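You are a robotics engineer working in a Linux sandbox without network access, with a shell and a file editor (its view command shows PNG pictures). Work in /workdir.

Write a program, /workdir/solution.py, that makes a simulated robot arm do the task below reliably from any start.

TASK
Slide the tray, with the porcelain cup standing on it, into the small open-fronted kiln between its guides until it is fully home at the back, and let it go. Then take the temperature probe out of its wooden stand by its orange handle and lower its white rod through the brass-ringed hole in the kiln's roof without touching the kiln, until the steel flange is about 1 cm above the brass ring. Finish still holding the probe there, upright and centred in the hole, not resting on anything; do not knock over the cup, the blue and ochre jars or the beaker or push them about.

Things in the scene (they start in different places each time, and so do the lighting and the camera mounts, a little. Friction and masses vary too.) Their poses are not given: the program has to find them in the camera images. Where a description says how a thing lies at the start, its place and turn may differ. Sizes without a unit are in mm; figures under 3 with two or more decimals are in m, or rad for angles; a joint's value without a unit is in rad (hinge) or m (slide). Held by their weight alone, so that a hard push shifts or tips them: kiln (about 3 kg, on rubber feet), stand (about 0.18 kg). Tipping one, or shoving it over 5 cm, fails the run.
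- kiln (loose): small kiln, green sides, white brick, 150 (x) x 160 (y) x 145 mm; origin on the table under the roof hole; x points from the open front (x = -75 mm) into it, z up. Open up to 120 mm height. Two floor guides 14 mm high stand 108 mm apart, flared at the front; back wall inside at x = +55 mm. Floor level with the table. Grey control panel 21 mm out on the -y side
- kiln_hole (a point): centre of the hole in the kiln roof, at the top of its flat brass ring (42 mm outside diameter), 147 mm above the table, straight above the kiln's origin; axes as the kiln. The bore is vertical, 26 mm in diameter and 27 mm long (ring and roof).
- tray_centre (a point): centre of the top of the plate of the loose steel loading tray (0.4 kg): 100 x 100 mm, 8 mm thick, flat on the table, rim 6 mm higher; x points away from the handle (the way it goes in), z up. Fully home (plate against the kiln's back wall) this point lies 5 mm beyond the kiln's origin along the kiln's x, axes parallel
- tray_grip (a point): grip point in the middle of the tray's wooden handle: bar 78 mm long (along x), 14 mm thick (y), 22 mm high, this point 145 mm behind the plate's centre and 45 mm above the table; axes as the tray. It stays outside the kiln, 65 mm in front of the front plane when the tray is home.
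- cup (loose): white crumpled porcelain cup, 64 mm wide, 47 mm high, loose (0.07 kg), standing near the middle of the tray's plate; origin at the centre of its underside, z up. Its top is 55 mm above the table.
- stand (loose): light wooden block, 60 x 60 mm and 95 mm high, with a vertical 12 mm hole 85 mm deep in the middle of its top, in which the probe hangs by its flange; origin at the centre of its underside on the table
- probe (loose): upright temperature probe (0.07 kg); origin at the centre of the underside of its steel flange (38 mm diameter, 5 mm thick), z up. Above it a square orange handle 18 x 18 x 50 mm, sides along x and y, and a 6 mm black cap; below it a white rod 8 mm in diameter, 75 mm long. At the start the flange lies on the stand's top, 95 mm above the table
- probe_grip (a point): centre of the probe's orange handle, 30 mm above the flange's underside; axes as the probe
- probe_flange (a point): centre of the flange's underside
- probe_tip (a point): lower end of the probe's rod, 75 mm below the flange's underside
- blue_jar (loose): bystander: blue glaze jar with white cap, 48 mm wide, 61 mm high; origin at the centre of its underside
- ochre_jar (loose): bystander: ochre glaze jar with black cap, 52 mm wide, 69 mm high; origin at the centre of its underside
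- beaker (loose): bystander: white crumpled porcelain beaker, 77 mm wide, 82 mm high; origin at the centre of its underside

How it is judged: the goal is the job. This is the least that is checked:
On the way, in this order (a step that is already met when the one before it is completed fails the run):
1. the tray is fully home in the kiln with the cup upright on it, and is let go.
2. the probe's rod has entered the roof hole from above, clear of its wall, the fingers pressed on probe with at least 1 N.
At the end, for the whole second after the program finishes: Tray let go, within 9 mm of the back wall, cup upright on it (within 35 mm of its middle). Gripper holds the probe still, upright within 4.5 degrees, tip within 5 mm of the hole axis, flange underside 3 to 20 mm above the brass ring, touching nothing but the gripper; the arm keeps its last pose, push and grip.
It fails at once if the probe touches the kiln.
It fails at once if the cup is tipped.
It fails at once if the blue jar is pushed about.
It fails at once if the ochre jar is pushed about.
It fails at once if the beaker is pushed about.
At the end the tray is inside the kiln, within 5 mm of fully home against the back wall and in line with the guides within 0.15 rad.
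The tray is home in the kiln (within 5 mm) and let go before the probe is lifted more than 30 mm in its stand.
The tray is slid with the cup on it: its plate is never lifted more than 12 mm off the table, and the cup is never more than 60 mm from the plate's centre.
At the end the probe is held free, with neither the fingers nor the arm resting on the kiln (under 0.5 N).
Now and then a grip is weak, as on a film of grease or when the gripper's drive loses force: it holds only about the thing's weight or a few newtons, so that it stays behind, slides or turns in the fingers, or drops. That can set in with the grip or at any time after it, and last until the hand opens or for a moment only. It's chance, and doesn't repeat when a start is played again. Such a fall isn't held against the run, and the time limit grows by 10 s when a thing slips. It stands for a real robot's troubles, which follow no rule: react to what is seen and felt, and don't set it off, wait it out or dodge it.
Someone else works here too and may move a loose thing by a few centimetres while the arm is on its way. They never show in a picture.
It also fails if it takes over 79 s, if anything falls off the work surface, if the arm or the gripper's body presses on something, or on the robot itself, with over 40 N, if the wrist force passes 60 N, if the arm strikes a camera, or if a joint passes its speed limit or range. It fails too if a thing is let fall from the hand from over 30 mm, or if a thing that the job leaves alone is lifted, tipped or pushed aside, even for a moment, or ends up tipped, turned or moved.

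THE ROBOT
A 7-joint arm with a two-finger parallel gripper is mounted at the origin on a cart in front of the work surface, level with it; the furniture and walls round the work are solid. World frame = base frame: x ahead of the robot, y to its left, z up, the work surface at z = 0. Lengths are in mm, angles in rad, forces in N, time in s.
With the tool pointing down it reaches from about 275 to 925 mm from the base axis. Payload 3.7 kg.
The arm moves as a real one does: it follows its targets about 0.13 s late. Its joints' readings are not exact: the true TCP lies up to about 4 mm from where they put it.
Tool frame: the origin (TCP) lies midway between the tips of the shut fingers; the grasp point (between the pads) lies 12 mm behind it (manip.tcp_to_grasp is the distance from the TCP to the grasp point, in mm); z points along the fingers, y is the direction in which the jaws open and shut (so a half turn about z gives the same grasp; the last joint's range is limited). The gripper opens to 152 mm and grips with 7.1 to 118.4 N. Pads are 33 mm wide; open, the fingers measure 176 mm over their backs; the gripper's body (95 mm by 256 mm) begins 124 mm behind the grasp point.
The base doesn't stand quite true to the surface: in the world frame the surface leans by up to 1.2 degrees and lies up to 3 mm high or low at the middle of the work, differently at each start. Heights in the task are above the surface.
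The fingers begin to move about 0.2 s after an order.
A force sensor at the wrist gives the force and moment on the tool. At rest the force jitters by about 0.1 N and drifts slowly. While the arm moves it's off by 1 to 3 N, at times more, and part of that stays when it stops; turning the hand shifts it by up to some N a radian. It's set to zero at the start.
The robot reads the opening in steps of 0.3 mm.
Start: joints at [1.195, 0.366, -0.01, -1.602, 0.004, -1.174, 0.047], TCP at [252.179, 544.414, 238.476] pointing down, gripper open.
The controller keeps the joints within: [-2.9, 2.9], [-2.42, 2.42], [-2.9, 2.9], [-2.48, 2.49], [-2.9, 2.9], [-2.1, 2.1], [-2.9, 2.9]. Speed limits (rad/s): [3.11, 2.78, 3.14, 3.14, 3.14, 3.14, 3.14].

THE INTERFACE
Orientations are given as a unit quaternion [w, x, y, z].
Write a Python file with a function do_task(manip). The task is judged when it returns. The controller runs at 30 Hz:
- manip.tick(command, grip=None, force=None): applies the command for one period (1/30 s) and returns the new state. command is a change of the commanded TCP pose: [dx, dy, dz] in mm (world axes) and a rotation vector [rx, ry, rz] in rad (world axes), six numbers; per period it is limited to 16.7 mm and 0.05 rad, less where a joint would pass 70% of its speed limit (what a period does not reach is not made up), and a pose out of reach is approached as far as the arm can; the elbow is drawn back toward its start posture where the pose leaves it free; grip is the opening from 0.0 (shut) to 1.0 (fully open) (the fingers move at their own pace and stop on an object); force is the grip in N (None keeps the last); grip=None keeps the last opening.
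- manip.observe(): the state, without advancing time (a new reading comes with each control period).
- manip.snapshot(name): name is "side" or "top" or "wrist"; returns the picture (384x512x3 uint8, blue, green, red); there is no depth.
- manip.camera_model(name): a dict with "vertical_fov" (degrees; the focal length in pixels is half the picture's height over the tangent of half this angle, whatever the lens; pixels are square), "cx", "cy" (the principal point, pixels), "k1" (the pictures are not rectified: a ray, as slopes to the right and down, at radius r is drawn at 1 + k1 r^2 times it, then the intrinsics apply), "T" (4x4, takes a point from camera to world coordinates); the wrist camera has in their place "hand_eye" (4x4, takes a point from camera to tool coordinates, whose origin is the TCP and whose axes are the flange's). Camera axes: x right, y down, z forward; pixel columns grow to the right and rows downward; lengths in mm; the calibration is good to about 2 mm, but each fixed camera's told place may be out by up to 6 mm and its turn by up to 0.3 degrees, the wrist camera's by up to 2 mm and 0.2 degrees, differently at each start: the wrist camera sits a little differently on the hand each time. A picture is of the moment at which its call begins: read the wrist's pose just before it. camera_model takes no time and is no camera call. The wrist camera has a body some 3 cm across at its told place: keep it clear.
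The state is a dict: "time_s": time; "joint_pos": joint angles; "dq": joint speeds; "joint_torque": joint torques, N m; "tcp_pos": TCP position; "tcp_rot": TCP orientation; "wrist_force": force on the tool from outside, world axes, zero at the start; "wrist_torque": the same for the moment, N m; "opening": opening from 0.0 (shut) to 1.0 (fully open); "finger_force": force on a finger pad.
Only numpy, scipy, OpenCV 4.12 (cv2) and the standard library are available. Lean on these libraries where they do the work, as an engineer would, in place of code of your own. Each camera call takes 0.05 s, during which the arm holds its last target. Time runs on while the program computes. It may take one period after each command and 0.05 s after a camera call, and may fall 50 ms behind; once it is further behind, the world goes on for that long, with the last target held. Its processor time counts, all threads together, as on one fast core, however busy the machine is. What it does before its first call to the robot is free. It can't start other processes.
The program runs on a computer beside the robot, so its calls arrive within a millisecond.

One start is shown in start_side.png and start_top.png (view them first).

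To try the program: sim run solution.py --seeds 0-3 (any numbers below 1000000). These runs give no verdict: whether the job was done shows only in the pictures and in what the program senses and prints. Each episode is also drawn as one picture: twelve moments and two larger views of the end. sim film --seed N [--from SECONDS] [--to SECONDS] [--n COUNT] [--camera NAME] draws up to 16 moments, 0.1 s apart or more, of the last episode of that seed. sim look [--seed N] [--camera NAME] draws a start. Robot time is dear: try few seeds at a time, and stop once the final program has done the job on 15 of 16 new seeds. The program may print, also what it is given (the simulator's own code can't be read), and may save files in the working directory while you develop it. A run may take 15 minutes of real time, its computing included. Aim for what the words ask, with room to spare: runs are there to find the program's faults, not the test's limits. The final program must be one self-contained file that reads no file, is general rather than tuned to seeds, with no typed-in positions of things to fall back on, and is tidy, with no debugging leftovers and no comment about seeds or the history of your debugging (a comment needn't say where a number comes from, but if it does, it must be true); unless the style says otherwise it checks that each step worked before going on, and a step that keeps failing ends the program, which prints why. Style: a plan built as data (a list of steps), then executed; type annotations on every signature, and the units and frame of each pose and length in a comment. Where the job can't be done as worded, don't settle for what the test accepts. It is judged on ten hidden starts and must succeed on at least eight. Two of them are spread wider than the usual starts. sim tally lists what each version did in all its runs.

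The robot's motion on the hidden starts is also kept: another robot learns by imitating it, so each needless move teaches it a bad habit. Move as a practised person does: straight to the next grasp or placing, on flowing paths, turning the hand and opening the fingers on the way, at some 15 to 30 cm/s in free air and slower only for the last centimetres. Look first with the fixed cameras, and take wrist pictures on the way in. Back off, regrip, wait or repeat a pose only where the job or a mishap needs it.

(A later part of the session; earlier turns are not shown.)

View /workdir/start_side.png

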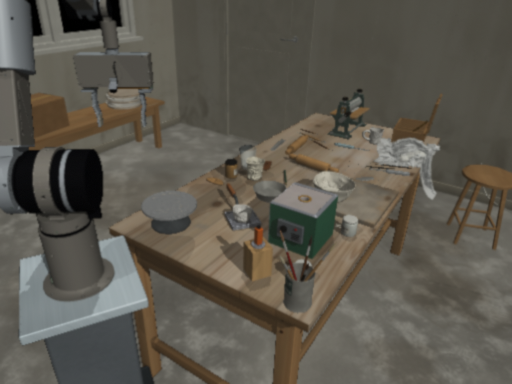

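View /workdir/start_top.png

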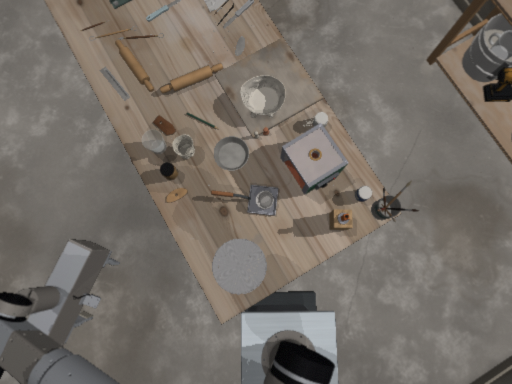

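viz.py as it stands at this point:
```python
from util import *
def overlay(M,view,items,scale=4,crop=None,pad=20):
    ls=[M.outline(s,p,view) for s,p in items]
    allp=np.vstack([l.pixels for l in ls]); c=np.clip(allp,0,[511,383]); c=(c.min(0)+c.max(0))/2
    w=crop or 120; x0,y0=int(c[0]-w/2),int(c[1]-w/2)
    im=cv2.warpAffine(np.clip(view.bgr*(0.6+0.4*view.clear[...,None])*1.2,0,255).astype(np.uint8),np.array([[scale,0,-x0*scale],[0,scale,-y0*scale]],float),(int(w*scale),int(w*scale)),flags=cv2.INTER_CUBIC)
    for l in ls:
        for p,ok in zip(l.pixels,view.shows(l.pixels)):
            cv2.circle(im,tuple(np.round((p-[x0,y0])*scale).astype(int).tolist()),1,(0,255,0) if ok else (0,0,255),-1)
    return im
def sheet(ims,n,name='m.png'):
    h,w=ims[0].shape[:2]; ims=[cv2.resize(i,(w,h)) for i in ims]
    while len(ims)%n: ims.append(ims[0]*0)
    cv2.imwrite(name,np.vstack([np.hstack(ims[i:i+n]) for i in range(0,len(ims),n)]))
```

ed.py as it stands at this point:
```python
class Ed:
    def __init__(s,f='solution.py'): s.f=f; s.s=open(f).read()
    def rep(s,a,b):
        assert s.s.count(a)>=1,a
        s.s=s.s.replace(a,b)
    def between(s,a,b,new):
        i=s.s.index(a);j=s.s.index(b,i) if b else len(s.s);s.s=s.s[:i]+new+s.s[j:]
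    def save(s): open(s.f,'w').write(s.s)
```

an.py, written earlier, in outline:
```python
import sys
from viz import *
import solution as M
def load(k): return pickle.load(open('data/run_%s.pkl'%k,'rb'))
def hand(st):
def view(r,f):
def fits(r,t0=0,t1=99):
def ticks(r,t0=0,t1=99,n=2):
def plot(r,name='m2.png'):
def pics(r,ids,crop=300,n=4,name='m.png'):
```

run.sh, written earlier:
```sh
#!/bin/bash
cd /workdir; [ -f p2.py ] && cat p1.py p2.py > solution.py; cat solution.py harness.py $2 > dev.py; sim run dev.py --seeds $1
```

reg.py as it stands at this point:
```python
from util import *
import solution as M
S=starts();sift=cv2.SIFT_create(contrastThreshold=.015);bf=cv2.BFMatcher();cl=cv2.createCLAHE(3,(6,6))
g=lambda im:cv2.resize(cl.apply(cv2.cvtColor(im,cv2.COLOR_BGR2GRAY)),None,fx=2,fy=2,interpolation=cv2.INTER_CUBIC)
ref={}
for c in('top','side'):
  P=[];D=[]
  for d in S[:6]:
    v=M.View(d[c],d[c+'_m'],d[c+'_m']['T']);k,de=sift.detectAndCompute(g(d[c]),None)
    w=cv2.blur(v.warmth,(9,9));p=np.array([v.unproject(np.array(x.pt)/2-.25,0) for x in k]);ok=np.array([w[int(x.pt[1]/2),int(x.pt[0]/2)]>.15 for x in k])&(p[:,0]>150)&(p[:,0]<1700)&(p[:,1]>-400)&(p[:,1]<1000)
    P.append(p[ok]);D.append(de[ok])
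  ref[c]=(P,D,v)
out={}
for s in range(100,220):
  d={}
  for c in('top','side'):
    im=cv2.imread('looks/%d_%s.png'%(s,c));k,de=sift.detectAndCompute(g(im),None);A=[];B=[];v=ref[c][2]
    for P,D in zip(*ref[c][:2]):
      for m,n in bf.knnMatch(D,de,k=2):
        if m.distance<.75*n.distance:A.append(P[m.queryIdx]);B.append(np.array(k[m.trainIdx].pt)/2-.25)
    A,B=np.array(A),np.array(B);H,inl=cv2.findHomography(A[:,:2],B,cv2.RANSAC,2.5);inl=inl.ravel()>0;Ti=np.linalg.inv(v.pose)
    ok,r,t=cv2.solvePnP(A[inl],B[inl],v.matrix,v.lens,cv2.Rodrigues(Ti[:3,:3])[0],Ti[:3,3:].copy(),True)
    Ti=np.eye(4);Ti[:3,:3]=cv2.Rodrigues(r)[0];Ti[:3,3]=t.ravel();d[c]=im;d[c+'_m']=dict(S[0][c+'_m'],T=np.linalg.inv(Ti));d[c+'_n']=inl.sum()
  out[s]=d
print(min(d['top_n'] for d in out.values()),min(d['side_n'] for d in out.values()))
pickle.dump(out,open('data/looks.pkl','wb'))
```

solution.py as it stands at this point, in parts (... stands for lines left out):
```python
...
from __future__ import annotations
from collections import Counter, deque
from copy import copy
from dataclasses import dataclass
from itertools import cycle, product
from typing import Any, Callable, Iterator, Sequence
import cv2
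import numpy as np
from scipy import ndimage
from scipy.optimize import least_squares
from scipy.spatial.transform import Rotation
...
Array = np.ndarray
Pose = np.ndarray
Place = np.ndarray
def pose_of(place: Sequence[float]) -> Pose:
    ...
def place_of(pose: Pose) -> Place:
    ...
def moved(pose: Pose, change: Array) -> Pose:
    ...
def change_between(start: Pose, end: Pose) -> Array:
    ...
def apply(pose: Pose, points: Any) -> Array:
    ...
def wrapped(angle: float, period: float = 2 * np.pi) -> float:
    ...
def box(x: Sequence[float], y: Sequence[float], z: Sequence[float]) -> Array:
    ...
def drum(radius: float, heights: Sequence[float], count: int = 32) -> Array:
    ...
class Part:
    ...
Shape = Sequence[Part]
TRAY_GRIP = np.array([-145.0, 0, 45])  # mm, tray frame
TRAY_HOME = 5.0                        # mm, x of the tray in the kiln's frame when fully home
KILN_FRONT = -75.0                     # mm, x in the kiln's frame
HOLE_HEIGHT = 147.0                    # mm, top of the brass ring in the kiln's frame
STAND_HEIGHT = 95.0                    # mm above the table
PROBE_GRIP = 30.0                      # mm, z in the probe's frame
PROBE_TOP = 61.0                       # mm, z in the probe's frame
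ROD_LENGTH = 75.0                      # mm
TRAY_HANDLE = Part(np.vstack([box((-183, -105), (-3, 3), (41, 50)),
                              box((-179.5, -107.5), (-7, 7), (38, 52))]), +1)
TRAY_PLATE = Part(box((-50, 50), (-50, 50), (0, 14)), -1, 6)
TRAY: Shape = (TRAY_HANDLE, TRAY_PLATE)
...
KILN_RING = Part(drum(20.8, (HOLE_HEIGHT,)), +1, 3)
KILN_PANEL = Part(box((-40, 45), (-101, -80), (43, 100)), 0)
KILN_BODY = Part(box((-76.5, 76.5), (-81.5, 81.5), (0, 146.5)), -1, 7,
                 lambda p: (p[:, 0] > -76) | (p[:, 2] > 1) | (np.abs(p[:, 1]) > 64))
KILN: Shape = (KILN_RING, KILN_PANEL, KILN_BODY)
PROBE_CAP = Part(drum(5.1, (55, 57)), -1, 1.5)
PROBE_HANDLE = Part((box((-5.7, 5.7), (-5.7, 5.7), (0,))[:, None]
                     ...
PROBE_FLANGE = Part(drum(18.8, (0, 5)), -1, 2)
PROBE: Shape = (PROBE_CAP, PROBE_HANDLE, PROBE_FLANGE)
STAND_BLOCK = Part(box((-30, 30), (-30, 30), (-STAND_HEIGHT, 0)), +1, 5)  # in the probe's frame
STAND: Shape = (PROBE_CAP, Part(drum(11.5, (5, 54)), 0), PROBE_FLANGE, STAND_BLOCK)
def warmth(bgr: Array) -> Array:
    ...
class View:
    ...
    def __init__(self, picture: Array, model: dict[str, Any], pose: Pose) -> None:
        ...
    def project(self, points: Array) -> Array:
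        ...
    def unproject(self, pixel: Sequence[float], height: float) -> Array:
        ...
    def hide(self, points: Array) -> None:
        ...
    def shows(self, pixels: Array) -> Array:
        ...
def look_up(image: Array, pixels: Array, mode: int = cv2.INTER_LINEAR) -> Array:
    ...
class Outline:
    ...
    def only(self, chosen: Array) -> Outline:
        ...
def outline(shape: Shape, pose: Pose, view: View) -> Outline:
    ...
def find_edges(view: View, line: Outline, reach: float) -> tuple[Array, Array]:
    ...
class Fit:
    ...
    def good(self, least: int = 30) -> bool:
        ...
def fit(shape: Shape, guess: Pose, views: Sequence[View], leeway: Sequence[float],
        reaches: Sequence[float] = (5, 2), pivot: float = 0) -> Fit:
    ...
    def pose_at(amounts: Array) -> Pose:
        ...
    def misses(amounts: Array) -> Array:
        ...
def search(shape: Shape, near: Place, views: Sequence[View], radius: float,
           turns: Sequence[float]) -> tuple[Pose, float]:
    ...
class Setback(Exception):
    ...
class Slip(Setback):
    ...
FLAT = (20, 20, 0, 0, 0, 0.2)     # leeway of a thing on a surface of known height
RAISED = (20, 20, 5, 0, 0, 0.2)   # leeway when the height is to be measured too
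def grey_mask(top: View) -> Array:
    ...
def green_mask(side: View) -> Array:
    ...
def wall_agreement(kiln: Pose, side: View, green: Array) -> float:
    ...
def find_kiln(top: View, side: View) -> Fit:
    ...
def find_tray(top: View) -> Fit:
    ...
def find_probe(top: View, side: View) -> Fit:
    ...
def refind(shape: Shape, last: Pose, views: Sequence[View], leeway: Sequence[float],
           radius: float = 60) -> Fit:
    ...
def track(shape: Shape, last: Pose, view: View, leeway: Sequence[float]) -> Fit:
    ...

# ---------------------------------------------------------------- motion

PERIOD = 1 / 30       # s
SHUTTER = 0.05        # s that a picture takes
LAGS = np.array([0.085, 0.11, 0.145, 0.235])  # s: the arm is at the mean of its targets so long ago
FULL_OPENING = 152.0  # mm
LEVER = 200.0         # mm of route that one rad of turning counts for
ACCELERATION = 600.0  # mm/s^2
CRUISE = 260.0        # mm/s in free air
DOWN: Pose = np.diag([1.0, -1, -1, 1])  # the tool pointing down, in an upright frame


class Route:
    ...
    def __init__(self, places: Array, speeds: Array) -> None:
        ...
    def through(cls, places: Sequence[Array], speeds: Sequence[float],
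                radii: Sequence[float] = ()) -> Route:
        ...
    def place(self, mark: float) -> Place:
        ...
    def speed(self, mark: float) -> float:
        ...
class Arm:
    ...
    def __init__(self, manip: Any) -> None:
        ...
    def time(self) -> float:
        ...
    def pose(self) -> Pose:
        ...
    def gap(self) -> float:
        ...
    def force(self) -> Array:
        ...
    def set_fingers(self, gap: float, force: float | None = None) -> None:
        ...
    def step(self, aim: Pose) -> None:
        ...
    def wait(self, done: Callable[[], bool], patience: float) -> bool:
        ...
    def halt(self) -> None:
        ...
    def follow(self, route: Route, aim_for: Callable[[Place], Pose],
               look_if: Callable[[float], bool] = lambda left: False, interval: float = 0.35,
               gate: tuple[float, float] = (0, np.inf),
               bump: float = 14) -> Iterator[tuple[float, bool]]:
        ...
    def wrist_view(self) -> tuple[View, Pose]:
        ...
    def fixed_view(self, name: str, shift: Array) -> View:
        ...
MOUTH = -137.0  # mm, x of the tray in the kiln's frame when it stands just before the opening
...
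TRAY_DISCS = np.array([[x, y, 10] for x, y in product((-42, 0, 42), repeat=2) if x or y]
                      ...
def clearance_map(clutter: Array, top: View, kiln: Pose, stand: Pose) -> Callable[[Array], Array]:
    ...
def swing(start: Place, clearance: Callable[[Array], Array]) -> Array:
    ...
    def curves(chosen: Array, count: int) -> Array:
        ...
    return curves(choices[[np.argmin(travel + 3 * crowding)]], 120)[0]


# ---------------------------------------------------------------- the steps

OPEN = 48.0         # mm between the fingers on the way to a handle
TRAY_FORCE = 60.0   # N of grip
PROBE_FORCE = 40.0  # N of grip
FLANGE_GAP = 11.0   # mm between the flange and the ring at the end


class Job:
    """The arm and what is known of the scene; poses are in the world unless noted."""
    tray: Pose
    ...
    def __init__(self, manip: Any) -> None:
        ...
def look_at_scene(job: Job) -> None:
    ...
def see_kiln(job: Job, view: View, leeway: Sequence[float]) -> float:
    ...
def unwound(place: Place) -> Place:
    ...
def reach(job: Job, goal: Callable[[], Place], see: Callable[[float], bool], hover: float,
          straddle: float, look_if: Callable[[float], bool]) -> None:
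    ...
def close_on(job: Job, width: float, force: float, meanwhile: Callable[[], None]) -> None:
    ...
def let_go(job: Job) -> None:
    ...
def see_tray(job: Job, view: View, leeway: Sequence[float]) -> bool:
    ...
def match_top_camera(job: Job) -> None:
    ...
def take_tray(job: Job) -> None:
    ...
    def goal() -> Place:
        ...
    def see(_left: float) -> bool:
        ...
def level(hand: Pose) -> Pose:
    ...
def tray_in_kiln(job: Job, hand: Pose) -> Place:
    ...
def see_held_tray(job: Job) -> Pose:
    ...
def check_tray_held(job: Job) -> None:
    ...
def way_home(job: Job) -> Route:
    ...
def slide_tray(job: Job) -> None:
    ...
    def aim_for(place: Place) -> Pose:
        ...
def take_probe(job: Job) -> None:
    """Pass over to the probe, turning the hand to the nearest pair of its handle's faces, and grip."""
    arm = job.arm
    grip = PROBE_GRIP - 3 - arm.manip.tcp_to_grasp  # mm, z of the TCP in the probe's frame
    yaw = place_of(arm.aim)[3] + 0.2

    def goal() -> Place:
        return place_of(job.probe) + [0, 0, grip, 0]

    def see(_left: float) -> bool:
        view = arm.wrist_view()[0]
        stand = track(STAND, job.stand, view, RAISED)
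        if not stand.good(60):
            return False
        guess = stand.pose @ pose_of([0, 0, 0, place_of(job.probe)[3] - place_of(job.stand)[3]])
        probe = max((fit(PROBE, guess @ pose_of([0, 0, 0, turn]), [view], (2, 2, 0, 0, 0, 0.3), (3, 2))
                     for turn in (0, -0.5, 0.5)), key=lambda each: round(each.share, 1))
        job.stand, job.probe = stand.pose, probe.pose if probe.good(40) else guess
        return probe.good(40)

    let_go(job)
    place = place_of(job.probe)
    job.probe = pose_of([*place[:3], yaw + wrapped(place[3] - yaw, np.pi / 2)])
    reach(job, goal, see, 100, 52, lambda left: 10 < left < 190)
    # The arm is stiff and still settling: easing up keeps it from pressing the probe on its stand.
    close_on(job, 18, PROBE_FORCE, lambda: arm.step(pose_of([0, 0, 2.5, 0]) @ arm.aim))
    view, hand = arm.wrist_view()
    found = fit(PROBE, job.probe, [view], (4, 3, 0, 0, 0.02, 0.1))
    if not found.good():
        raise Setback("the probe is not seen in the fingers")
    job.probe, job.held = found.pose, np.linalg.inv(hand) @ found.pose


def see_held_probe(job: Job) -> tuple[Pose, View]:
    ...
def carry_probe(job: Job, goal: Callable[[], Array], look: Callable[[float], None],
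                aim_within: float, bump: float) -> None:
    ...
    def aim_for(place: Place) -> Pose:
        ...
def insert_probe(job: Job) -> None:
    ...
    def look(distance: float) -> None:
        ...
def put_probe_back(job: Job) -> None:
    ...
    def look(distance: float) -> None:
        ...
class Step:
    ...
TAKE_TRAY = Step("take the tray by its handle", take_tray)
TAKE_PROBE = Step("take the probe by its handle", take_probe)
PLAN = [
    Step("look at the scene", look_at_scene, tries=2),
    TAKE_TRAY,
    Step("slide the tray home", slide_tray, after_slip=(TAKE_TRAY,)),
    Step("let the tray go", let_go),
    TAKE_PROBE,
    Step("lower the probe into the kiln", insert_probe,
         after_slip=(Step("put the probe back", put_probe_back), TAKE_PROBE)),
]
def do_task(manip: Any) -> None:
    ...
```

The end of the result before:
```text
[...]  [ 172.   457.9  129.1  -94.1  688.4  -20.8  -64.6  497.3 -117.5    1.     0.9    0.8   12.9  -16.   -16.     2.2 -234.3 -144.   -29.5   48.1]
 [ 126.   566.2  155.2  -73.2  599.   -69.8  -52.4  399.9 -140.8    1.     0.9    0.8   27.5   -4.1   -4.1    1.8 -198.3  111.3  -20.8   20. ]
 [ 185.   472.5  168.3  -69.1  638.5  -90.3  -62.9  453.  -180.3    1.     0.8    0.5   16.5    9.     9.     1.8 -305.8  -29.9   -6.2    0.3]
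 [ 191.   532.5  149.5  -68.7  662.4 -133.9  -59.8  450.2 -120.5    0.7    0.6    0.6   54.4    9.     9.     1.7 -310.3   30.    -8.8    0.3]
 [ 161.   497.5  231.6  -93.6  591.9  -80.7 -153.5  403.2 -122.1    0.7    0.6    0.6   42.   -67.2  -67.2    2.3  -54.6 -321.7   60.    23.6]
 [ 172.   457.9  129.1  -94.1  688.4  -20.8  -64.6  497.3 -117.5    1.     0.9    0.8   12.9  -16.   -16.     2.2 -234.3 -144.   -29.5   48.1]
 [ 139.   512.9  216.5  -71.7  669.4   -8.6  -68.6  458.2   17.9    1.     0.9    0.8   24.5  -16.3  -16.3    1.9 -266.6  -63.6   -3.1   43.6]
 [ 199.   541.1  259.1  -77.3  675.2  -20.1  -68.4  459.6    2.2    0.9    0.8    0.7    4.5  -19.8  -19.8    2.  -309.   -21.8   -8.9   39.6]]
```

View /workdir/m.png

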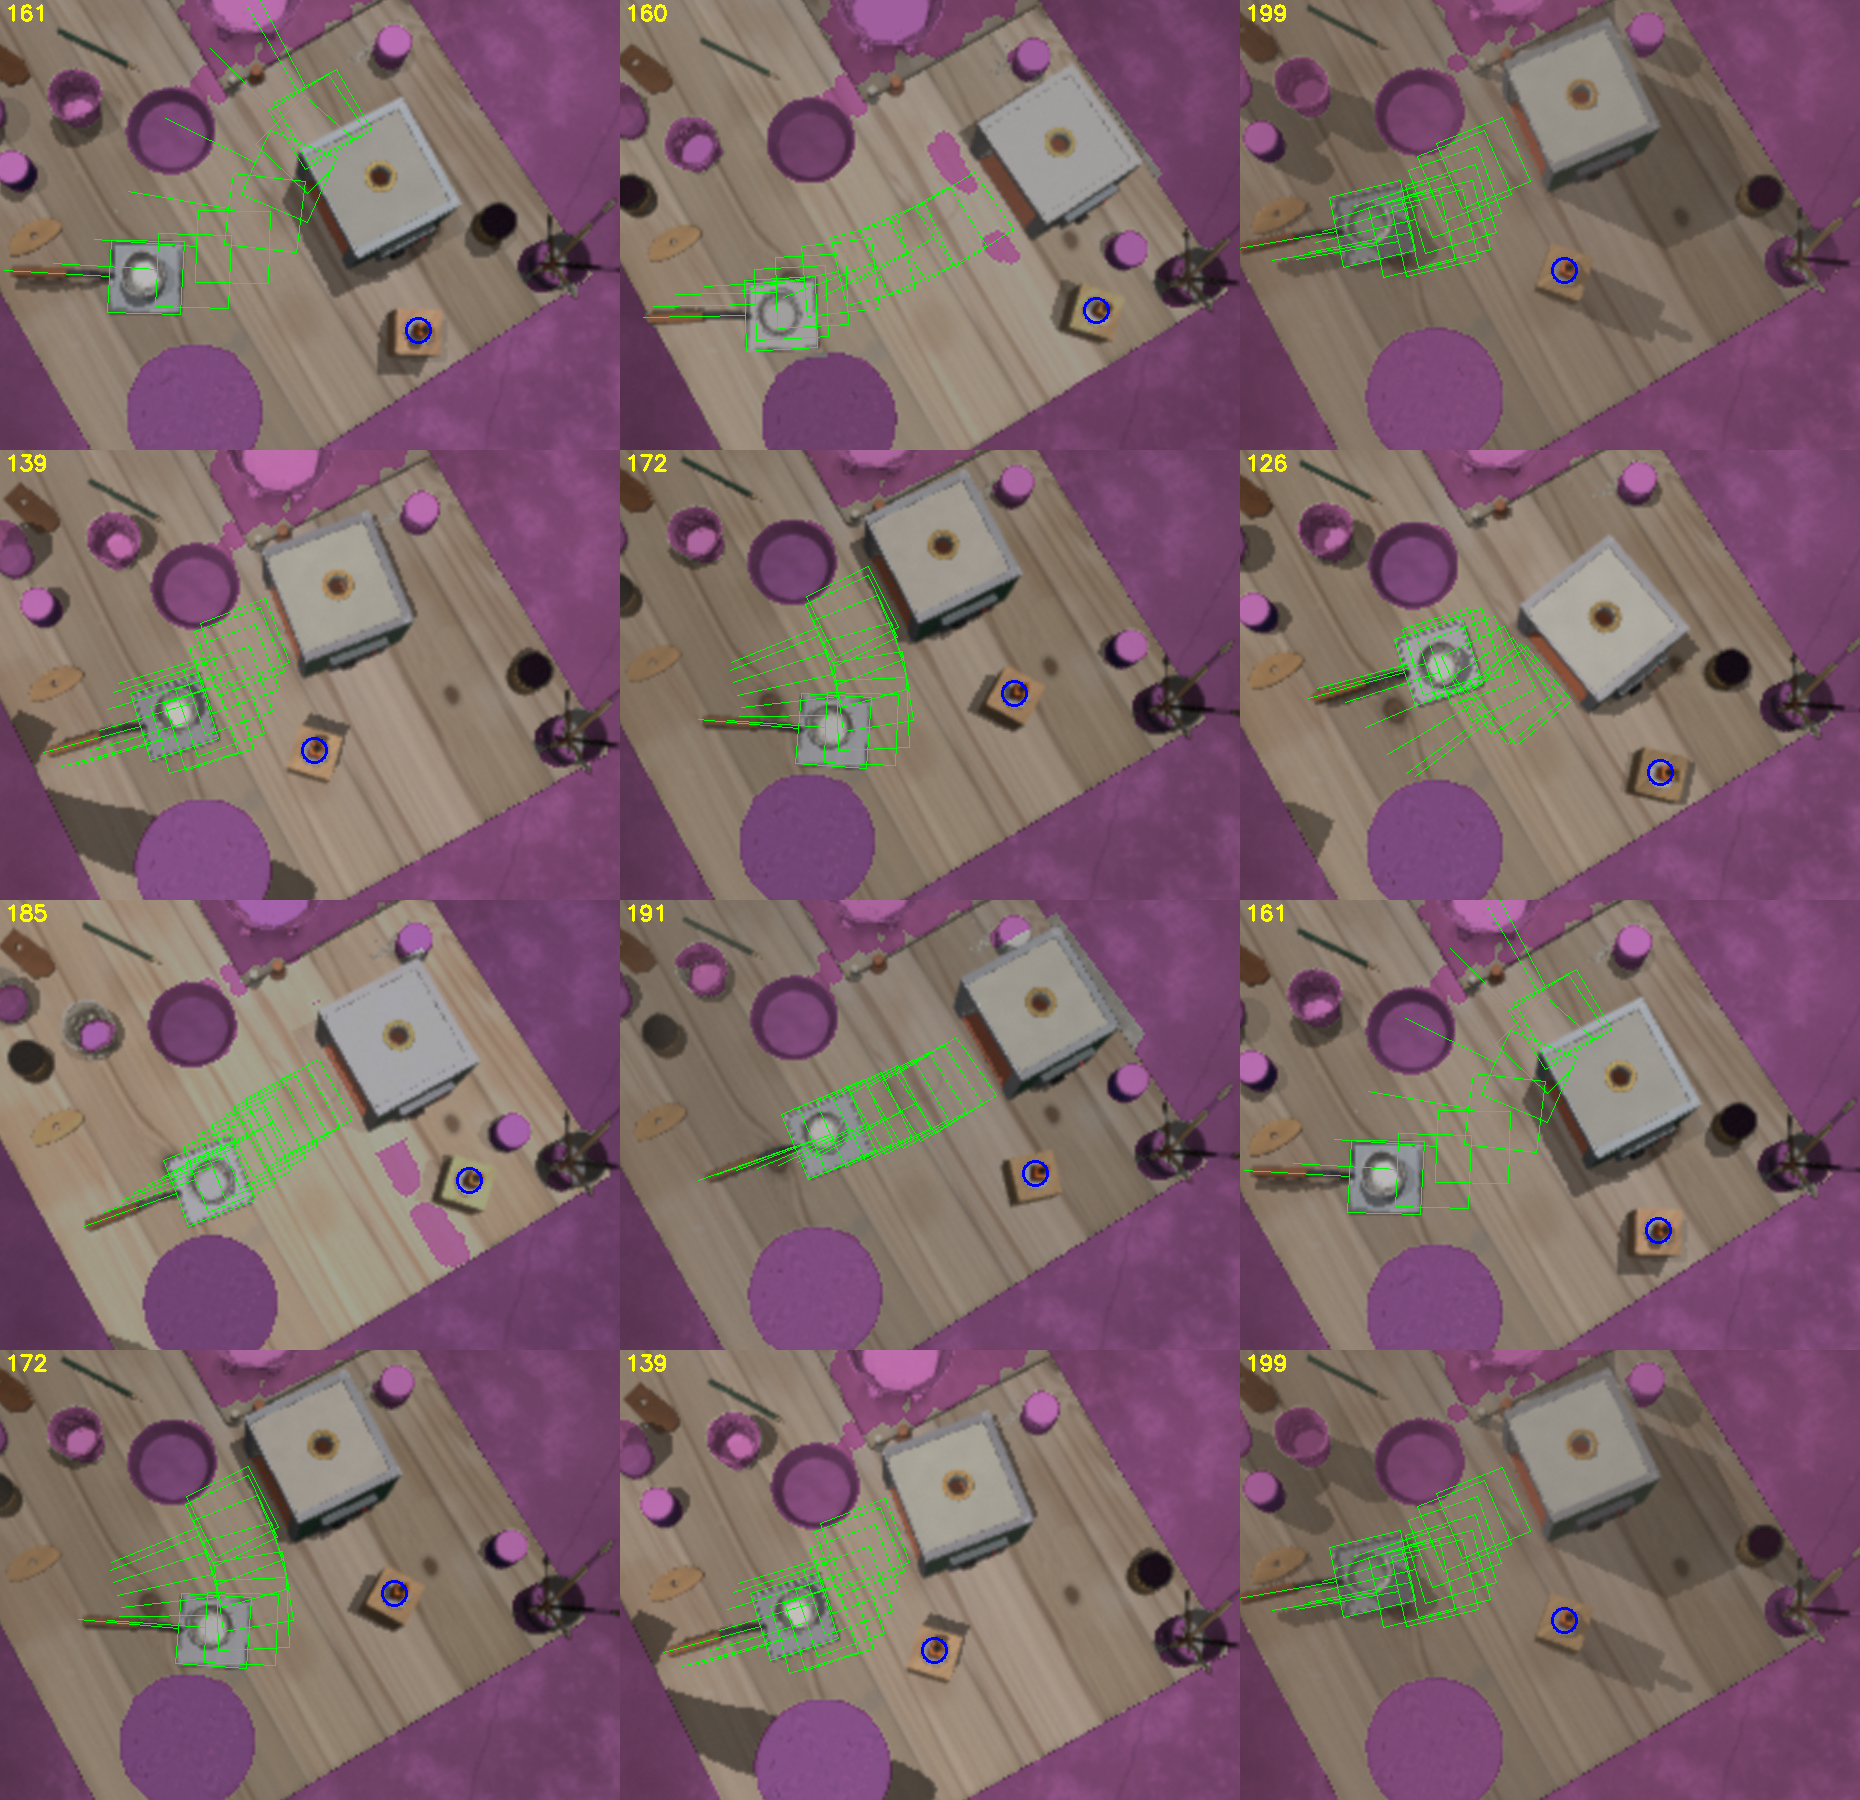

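```bash
cd /workdir; cat > t11.py <<'E'
from viz import *
import solution as M,sys
from solution import *
L=pickle.load(open('data/looks.pkl','rb'));L.update({i:d for i,d in enumerate(starts())});rows=[];ims=[]
for s,d in L.items():
  top,side=[View(d[c],d[c+'_m'],d[c+'_m']['T']) for c in('top','side')]
  k=find_kiln(top,side).pose;p=place_of(k);k=pose_of([*p[:3],-1.05+wrapped(p[3]+1.05,np.pi/2)]);g=green_mask(side);r=[]
  for q in range(4):
    f=fit(KILN,k@pose_of([0,0,0,q*np.pi/2]),[top],FLAT,(4,2))
    c=look_up(top.bgr,top.project(apply(f.pose,box((-70,),np.linspace(-45,45,7),(0,)))))[:,0];red=np.median((c[:,2]-c[:,1])/(c[:,2]+c[:,1]+6))
    sd=refind(KILN,f.pose,[side],FLAT,28)
    r.append([f.share,wall_agreement(f.pose,side,g),red,wall_agreement(sd.pose,side,g)])
  r=np.array(r);rows.append([s,*(r[0]-r[1:].max(0)),*r[0],r[1:,2].max(),(r[0,:2].sum()-r[1:,:2].sum(1).max())])
  if s in(161,207): print(s,top.pose[:3,3],side.pose[:3,3],r);ims+=[overlay(M,top,[(KILN,k)],4,120),overlay(M,side,[(KILN,k)],4,120)]
A=np.array(rows);print(np.percentile(A,[0,2,10,50,100],axis=0));sheet(ims,4)
print(np.percentile([d['top_m']['T'][2,3] for d in L.values()][:120],[0,50,100]),[round(d['top_m']['T'][2,3]) for d in starts()])
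E
OMP_NUM_THREADS=1 python3 t11.py; python3 - <<'E'
from ed import *
e=Ed();e.rep("pose_of([0, 0, 2.5, 0])","pose_of([0, 0, 4.5, 0])");e.rep("PROBE_GRIP - 3 - arm","PROBE_GRIP - 4 - arm");e.rep("PROBE_FORCE = 40.0","PROBE_FORCE = 30.0");e.rep("LEVER = 200.0","LEVER = 190.0");e.save()
E
./run.sh 139,172,199 | grep -v 'done$'
```

View /workdir/m.png

```text
161 [ 296.39   23.18 1337.18] [  44.   -980.24  731.  ] [[ 0.63  0.72  0.09  0.87]
 [ 0.69  0.62 -0.03  0.49]
 [ 0.51  0.28  0.01  0.29]
 [ 0.63  0.71  0.01  0.73]]
207 [ 262.72   22.92 1353.68] [  26.81 -937.93  754.38] [[ 0.23  0.69  0.01  0.82]
 [ 0.3   0.46 -0.02  0.54]
 [ 0.26  0.33  0.02  0.2 ]
 [ 0.28  0.37  0.02  0.59]]
[[  0.    -0.07  -0.08  -0.01  -0.21   0.23   0.53   0.01   0.46  -0.01   0.01]
 [  2.62   0.02  -0.06   0.07   0.08   0.64   0.6    0.09   0.75  -0.     0.08]
 [101.1    0.12   0.     0.12   0.11   0.76   0.68   0.14   0.81   0.     0.17]
 [153.5    0.16   0.09   0.19   0.19   0.88   0.8    0.22   0.9    0.02   0.37]
 [219.     0.25   0.33   0.27   0.4    1.     0.95   0.27   0.96   0.05   0.72]]
[1325.41 1390.75 1444.73] [1404, 1408, 1428, 1418, 1427, 1403, 1434, 1397, 1421, 1427, 1436, 1394]
seed 139: ran (14.12 s, 0.13 s of it while the program computed)
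  peaks (forces smoothed over 0.04 s; joint_speed as a share of its limit): {'wrist_N': 16.69, 'joint_speed': 0.29}
  printed:
    key 373995
    short 135.5 left 143.4 [ 0.  -0.7 -5.6  0. ]
      5.7 s  slide the tray home: the tray has stopped 136 mm short of the back wall
    short 136.3 left 144.4 [ 0.  -0.3 -0.9  0. ]
      7.6 s  slide the tray home: the tray has stopped 136 mm short of the back wall
    short 128.0 left 138.7 [ 0.  -1.  -1.1  0. ]
      9.5 s  slide the tray home: the tray has stopped 128 mm short of the back wall
    short 134.3 left 144.1 [ 0.  -0.3 -0.5  0. ]
     11.4 s  slide the tray home: the tray has stopped 134 mm short of the back wall
     11.8 s  slide the tray home: the tray slips in the fingers
    Giving up: 'slide the tray home' failed 5 times.
    after hold the probe is no longer seen in the fingers
seed 172: ran (15.1 s, 0.13 s of it while the program computed)
  peaks (forces smoothed over 0.04 s; joint_speed as a share of its limit): {'wrist_N': 24.4, 'joint_speed': 0.3}; upsets: ['kiln was moved 19 mm at 5.6 s']
  printed:
    key 309190
    short 131.9 left 138.0 [ 0.  -1.  -0.3  0. ]
      6.2 s  slide the tray home: the tray has stopped 132 mm short of the back wall
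      6.5 s  slide the tray home: the kiln has been moved
    short 163.2 left 166.7 [ 0.   0.  -0.8  0. ]
      7.7 s  slide the tray home: the tray slips in the fingers
    short 168.7 left 172.7 [ 0.   0.  -1.1  0. ]
     10.0 s  slide the tray home: the tray slips in the fingers
    short 169.2 left 172.5 [ 0.   0.  -0.7  0. ]
     12.8 s  slide the tray home: the tray has stopped 169 mm short of the back wall
    Giving up: 'slide the tray home' failed 5 times.
    after hold the probe is no longer seen in the fingers
seed 199: ran (19.27 s, 0.13 s of it while the program computed)
  peaks (forces smoothed over 0.04 s; joint_speed as a share of its limit): {'wrist_N': 17.06, 'joint_speed': 0.41}
  printed:
    key 330926
    short 157.7 left 163.6 [ 0.   0.  -3.7  0. ]
      5.8 s  slide the tray home: the tray has stopped 158 mm short of the back wall
    short 137.5 left 146.2 [ 0.  -0.3  1.2  0. ]
      7.6 s  slide the tray home: the tray has stopped 138 mm short of the back wall
    short 0.5 left 9.6 [ 0.  -1.   2.8  0. ]
    tip 1.2 mm off the axis, flange 12.2 mm above the ring, lean 0.2 deg
    after hold: tip [ 0.6 -0.7] gap 12.0 lean 0.2
seed 139 drawn, picture: /workdir/pics/film_39_139.png
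seed 172 drawn, picture: /workdir/pics/film_39_172.png
seed 199 drawn, picture: /workdir/pics/film_39_199.png
3 run
```

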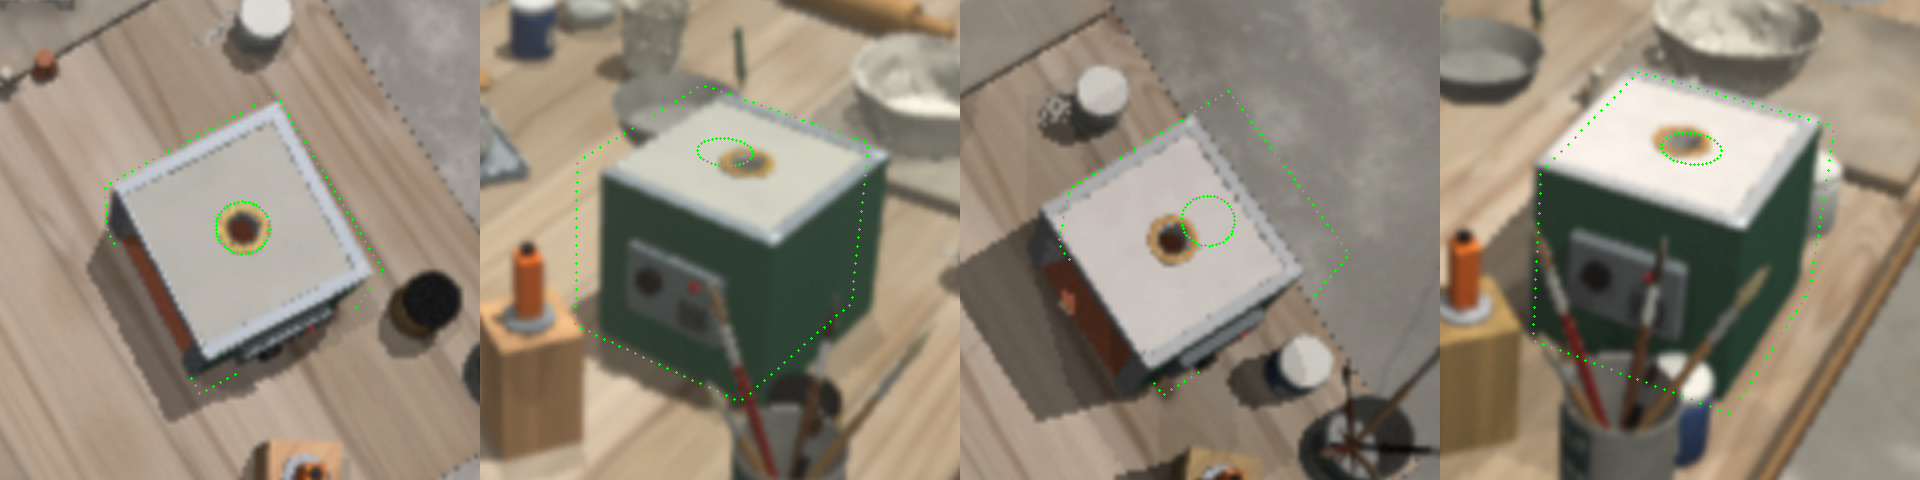

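```bash
cd /workdir; cat > t12.py <<'E'
from an import *
from solution import *
ims=[]
for k in (373995,309190,330926):
  r=load(k);K=[f for f in r['fits'] if f['shape'][:1]==['KILN_RING'] and r['pics'][f['idx']]['name']=='top' and f['share']>.6 and r['pics'][f['idx']]['st']['time_s']<5.4][-1]
  stop=[float(s.split()[0]) for s in r['say'] if 'stopped' in s][0]-.68
  W=[f for f in r['fits'] if f['shape'][:1]==['TRAY_HANDLE'] and r['pics'][f['idx']]['name']=='wrist'];f=min(W,key=lambda f:abs(r['pics'][f['idx']]['st']['time_s']-stop))
  print(k,place_of(K['pose']),place_of(np.linalg.inv(K['pose'])@f['pose']));ticks(r,stop-.35,stop+.05,1)
  for v,z in((view(r,f),0),(view(r,f),30),(View(r['pics'][0]['img'],r['pics'][0]['model'],K['cam']),30)):
    u,w=np.meshgrid(np.arange(200,-100,-.5),np.arange(-40,-300,-.5));P=np.stack([w,u,0*u+z],-1)
    x=np.clip(look_up(v.bgr,v.project(apply(K['pose'],P.reshape(-1,3))).reshape(*u.shape,2))*1.2,0,255).astype(np.uint8)
    for y in(61,50,0,-50,-61): cv2.line(x,((200-y)*2,0),((200-y)*2,600),(0,255,0))
    for g in(-76,-100,-150,-200): cv2.line(x,(0,(-40-g)*2),(600,(-40-g)*2),(255,255,0))
    ims.append(x)
sheet(ims,3)
E
python3 t12.py
```

View /workdir/m.png

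```text
373995 [677.14 -10.97   4.31  -1.18] [-130.52   -8.4    -2.39   -0.02]
4.70 [529.4 257.7  37. ] v 177 miss [-2.6  1.1 -3.5] trim [0. 0. 0.] F [ 2.4 -0.5 -5.3] gap 13.6 ff 59.8
4.73 [534.3 257.2  36.5] v 150 miss [-3.5  0.7 -2.6] trim [0. 0. 0.] F [-1.  -0.8 -5.4] gap 13.6 ff 59.8
4.77 [538.9 256.7  36.2] v 139 miss [-3.1  0.6 -2.2] trim [0. 0. 0.] F [-1.8 -0.2 -4.5] gap 13.6 ff 59.8
4.80 [543.9 256.1  35.9] v 150 miss [-3.4  0.7 -2. ] trim [0. 0. 0.] F [-0.7 -0.5 -4.6] gap 13.6 ff 59.8
4.83 [549.1 255.5  35.6] v 158 miss [-3.5  0.8 -1.9] trim [0. 0. 0.] F [-0.5 -0.5 -4.8] gap 13.6 ff 59.8
4.92 [560.  253.2  34.7] v 134 miss [-2.6  0.7 -1.8] trim [0. 0. 0.] F [-4.7 -2.5 -3.9] gap 13.6 ff 60.1
4.95 [561.1 251.7  33.9] v  60 miss [-2.3  1.  -1.3] trim [0. 0. 0.] F [-9.2 -0.7 -2.3] gap 13.6 ff 60.1
4.98 [562.4 250.   33.2] v  69 miss [ 0.4  1.6 -0.7] trim [0. 0. 0.] F [-11.1   0.3   7.2] gap 13.9 ff 60.1
5.02 [563.6 247.7  32.9] v  78 miss [ 1.8  2.3 -0.2] trim [0. 0. 0.] F [-14.2   0.2   9.5] gap 13.9 ff 60.2
5.05 [564.8 244.9  32.6] v  91 miss [2.9 2.6 0.1] trim [0. 0. 0.] F [-15.4  -0.4  11.2] gap 13.9 ff 60.2
309190 [694.75 -20.6   -3.56  -1.11] [-126.92   -7.21    1.68   -0.01]
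5.22 [531.8 254.5  31.6] v 121 miss [ 0.1 -0.1 -0.5] trim [0. 0. 0.] F [ 1.9 -0.4 -4.1] gap 13.6 ff 60.0
5.25 [535.4 254.5  31.4] v 110 miss [-0.6 -0.3 -0.4] trim [0. 0. 0.] F [-0.   1.6 -4.4] gap 13.6 ff 60.0
5.28 [539.  253.9  31.3] v 109 miss [-0.5 -0.2 -0.4] trim [0. 0. 0.] F [-0.4  0.8 -4. ] gap 13.6 ff 60.0
5.32 [543.1 252.7  31.3] v 128 miss [-0.9  0.1 -0.3] trim [0. 0. 0.] F [-0.5  1.5 -4.1] gap 13.6 ff 60.0
5.35 [547.7 251.   31.2] v 146 miss [-1.3  0.3 -0.4] trim [0. 0. 0.] F [-0.2  2.2 -4.1] gap 13.6 ff 60.0
5.43 [557.1 243.   30.3] v 149 miss [-1.   0.4 -0.4] trim [0. 0. 0.] F [-5.8 -1.7 -3.4] gap 13.6 ff 60.0
5.47 [559.1 238.9  29.8] v 137 miss [-0.2  1.5  0. ] trim [0. 0. 0.] F [-8.1 -0.5 -1.8] gap 13.6 ff 60.0
5.50 [561.1 235.2  29.4] v 128 miss [1.5 2.5 0.5] trim [0. 0. 0.] F [-11.2   0.8   6.6] gap 13.9 ff 60.0
5.53 [563.  231.6  29.3] v 123 miss [2.2 3.6 0.7] trim [0. 0. 0.] F [-11.8   0.1   8.3] gap 13.9 ff 60.1
5.57 [564.9 228.1  29.3] v 118 miss [2.4 4.3 0.7] trim [0. 0. 0.] F [-13.5   0.6   8.7] gap 13.9 ff 60.1
330926 [693.27 -33.08  -0.74  -1.16] [-152.71  -11.25    1.89   -0.02]
4.80 [538.8 276.   31.3] v 147 miss [-0.6  3.7 -1.7] trim [0. 0. 0.] F [ 0.5 -1.1 -0. ] gap 13.9 ff 60.0
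4.83 [542.1 273.2  31.7] v 131 miss [-1.3  3.7 -2.7] trim [0. 0. 0.] F [-1.1  1.  -2.2] gap 13.9 ff 60.0
4.87 [545.3 270.3  32.2] v 129 miss [-1.2  3.4 -3.2] trim [0. 0. 0.] F [-1.1  0.1 -2.9] gap 13.9 ff 60.0
4.90 [548.7 267.2  32.7] v 139 miss [-1.6  3.7 -3.6] trim [0. 0. 0.] F [-0.8 -0.3 -3.8] gap 13.9 ff 60.0
4.93 [552.3 263.9  33. ] v 147 miss [-2.   3.8 -4.1] trim [0. 0. 0.] F [ 1.2 -0.7 -5.5] gap 13.9 ff 60.0
5.02 [559.4 253.7  32.9] v 148 miss [-1.6  3.2 -4.4] trim [0. 0. 0.] F [-4.8 -2.4 -5. ] gap 13.9 ff 60.1
5.05 [561.1 249.7  32.6] v 132 miss [-0.   3.7 -4.2] trim [0. 0. 0.] F [-7.2 -1.4 -3.9] gap 13.9 ff 60.1
5.08 [562.9 245.7  32.1] v 131 miss [ 1.6  4.  -3.8] trim [0. 0. 0.] F [-11.3  -0.2  -1.9] gap 13.9 ff 60.1
5.12 [564.7 241.4  31.7] v 140 miss [ 2.4  4.7 -3.4] trim [0. 0. 0.] F [-14.5   0.7  -0.5] gap 13.9 ff 60.1
```

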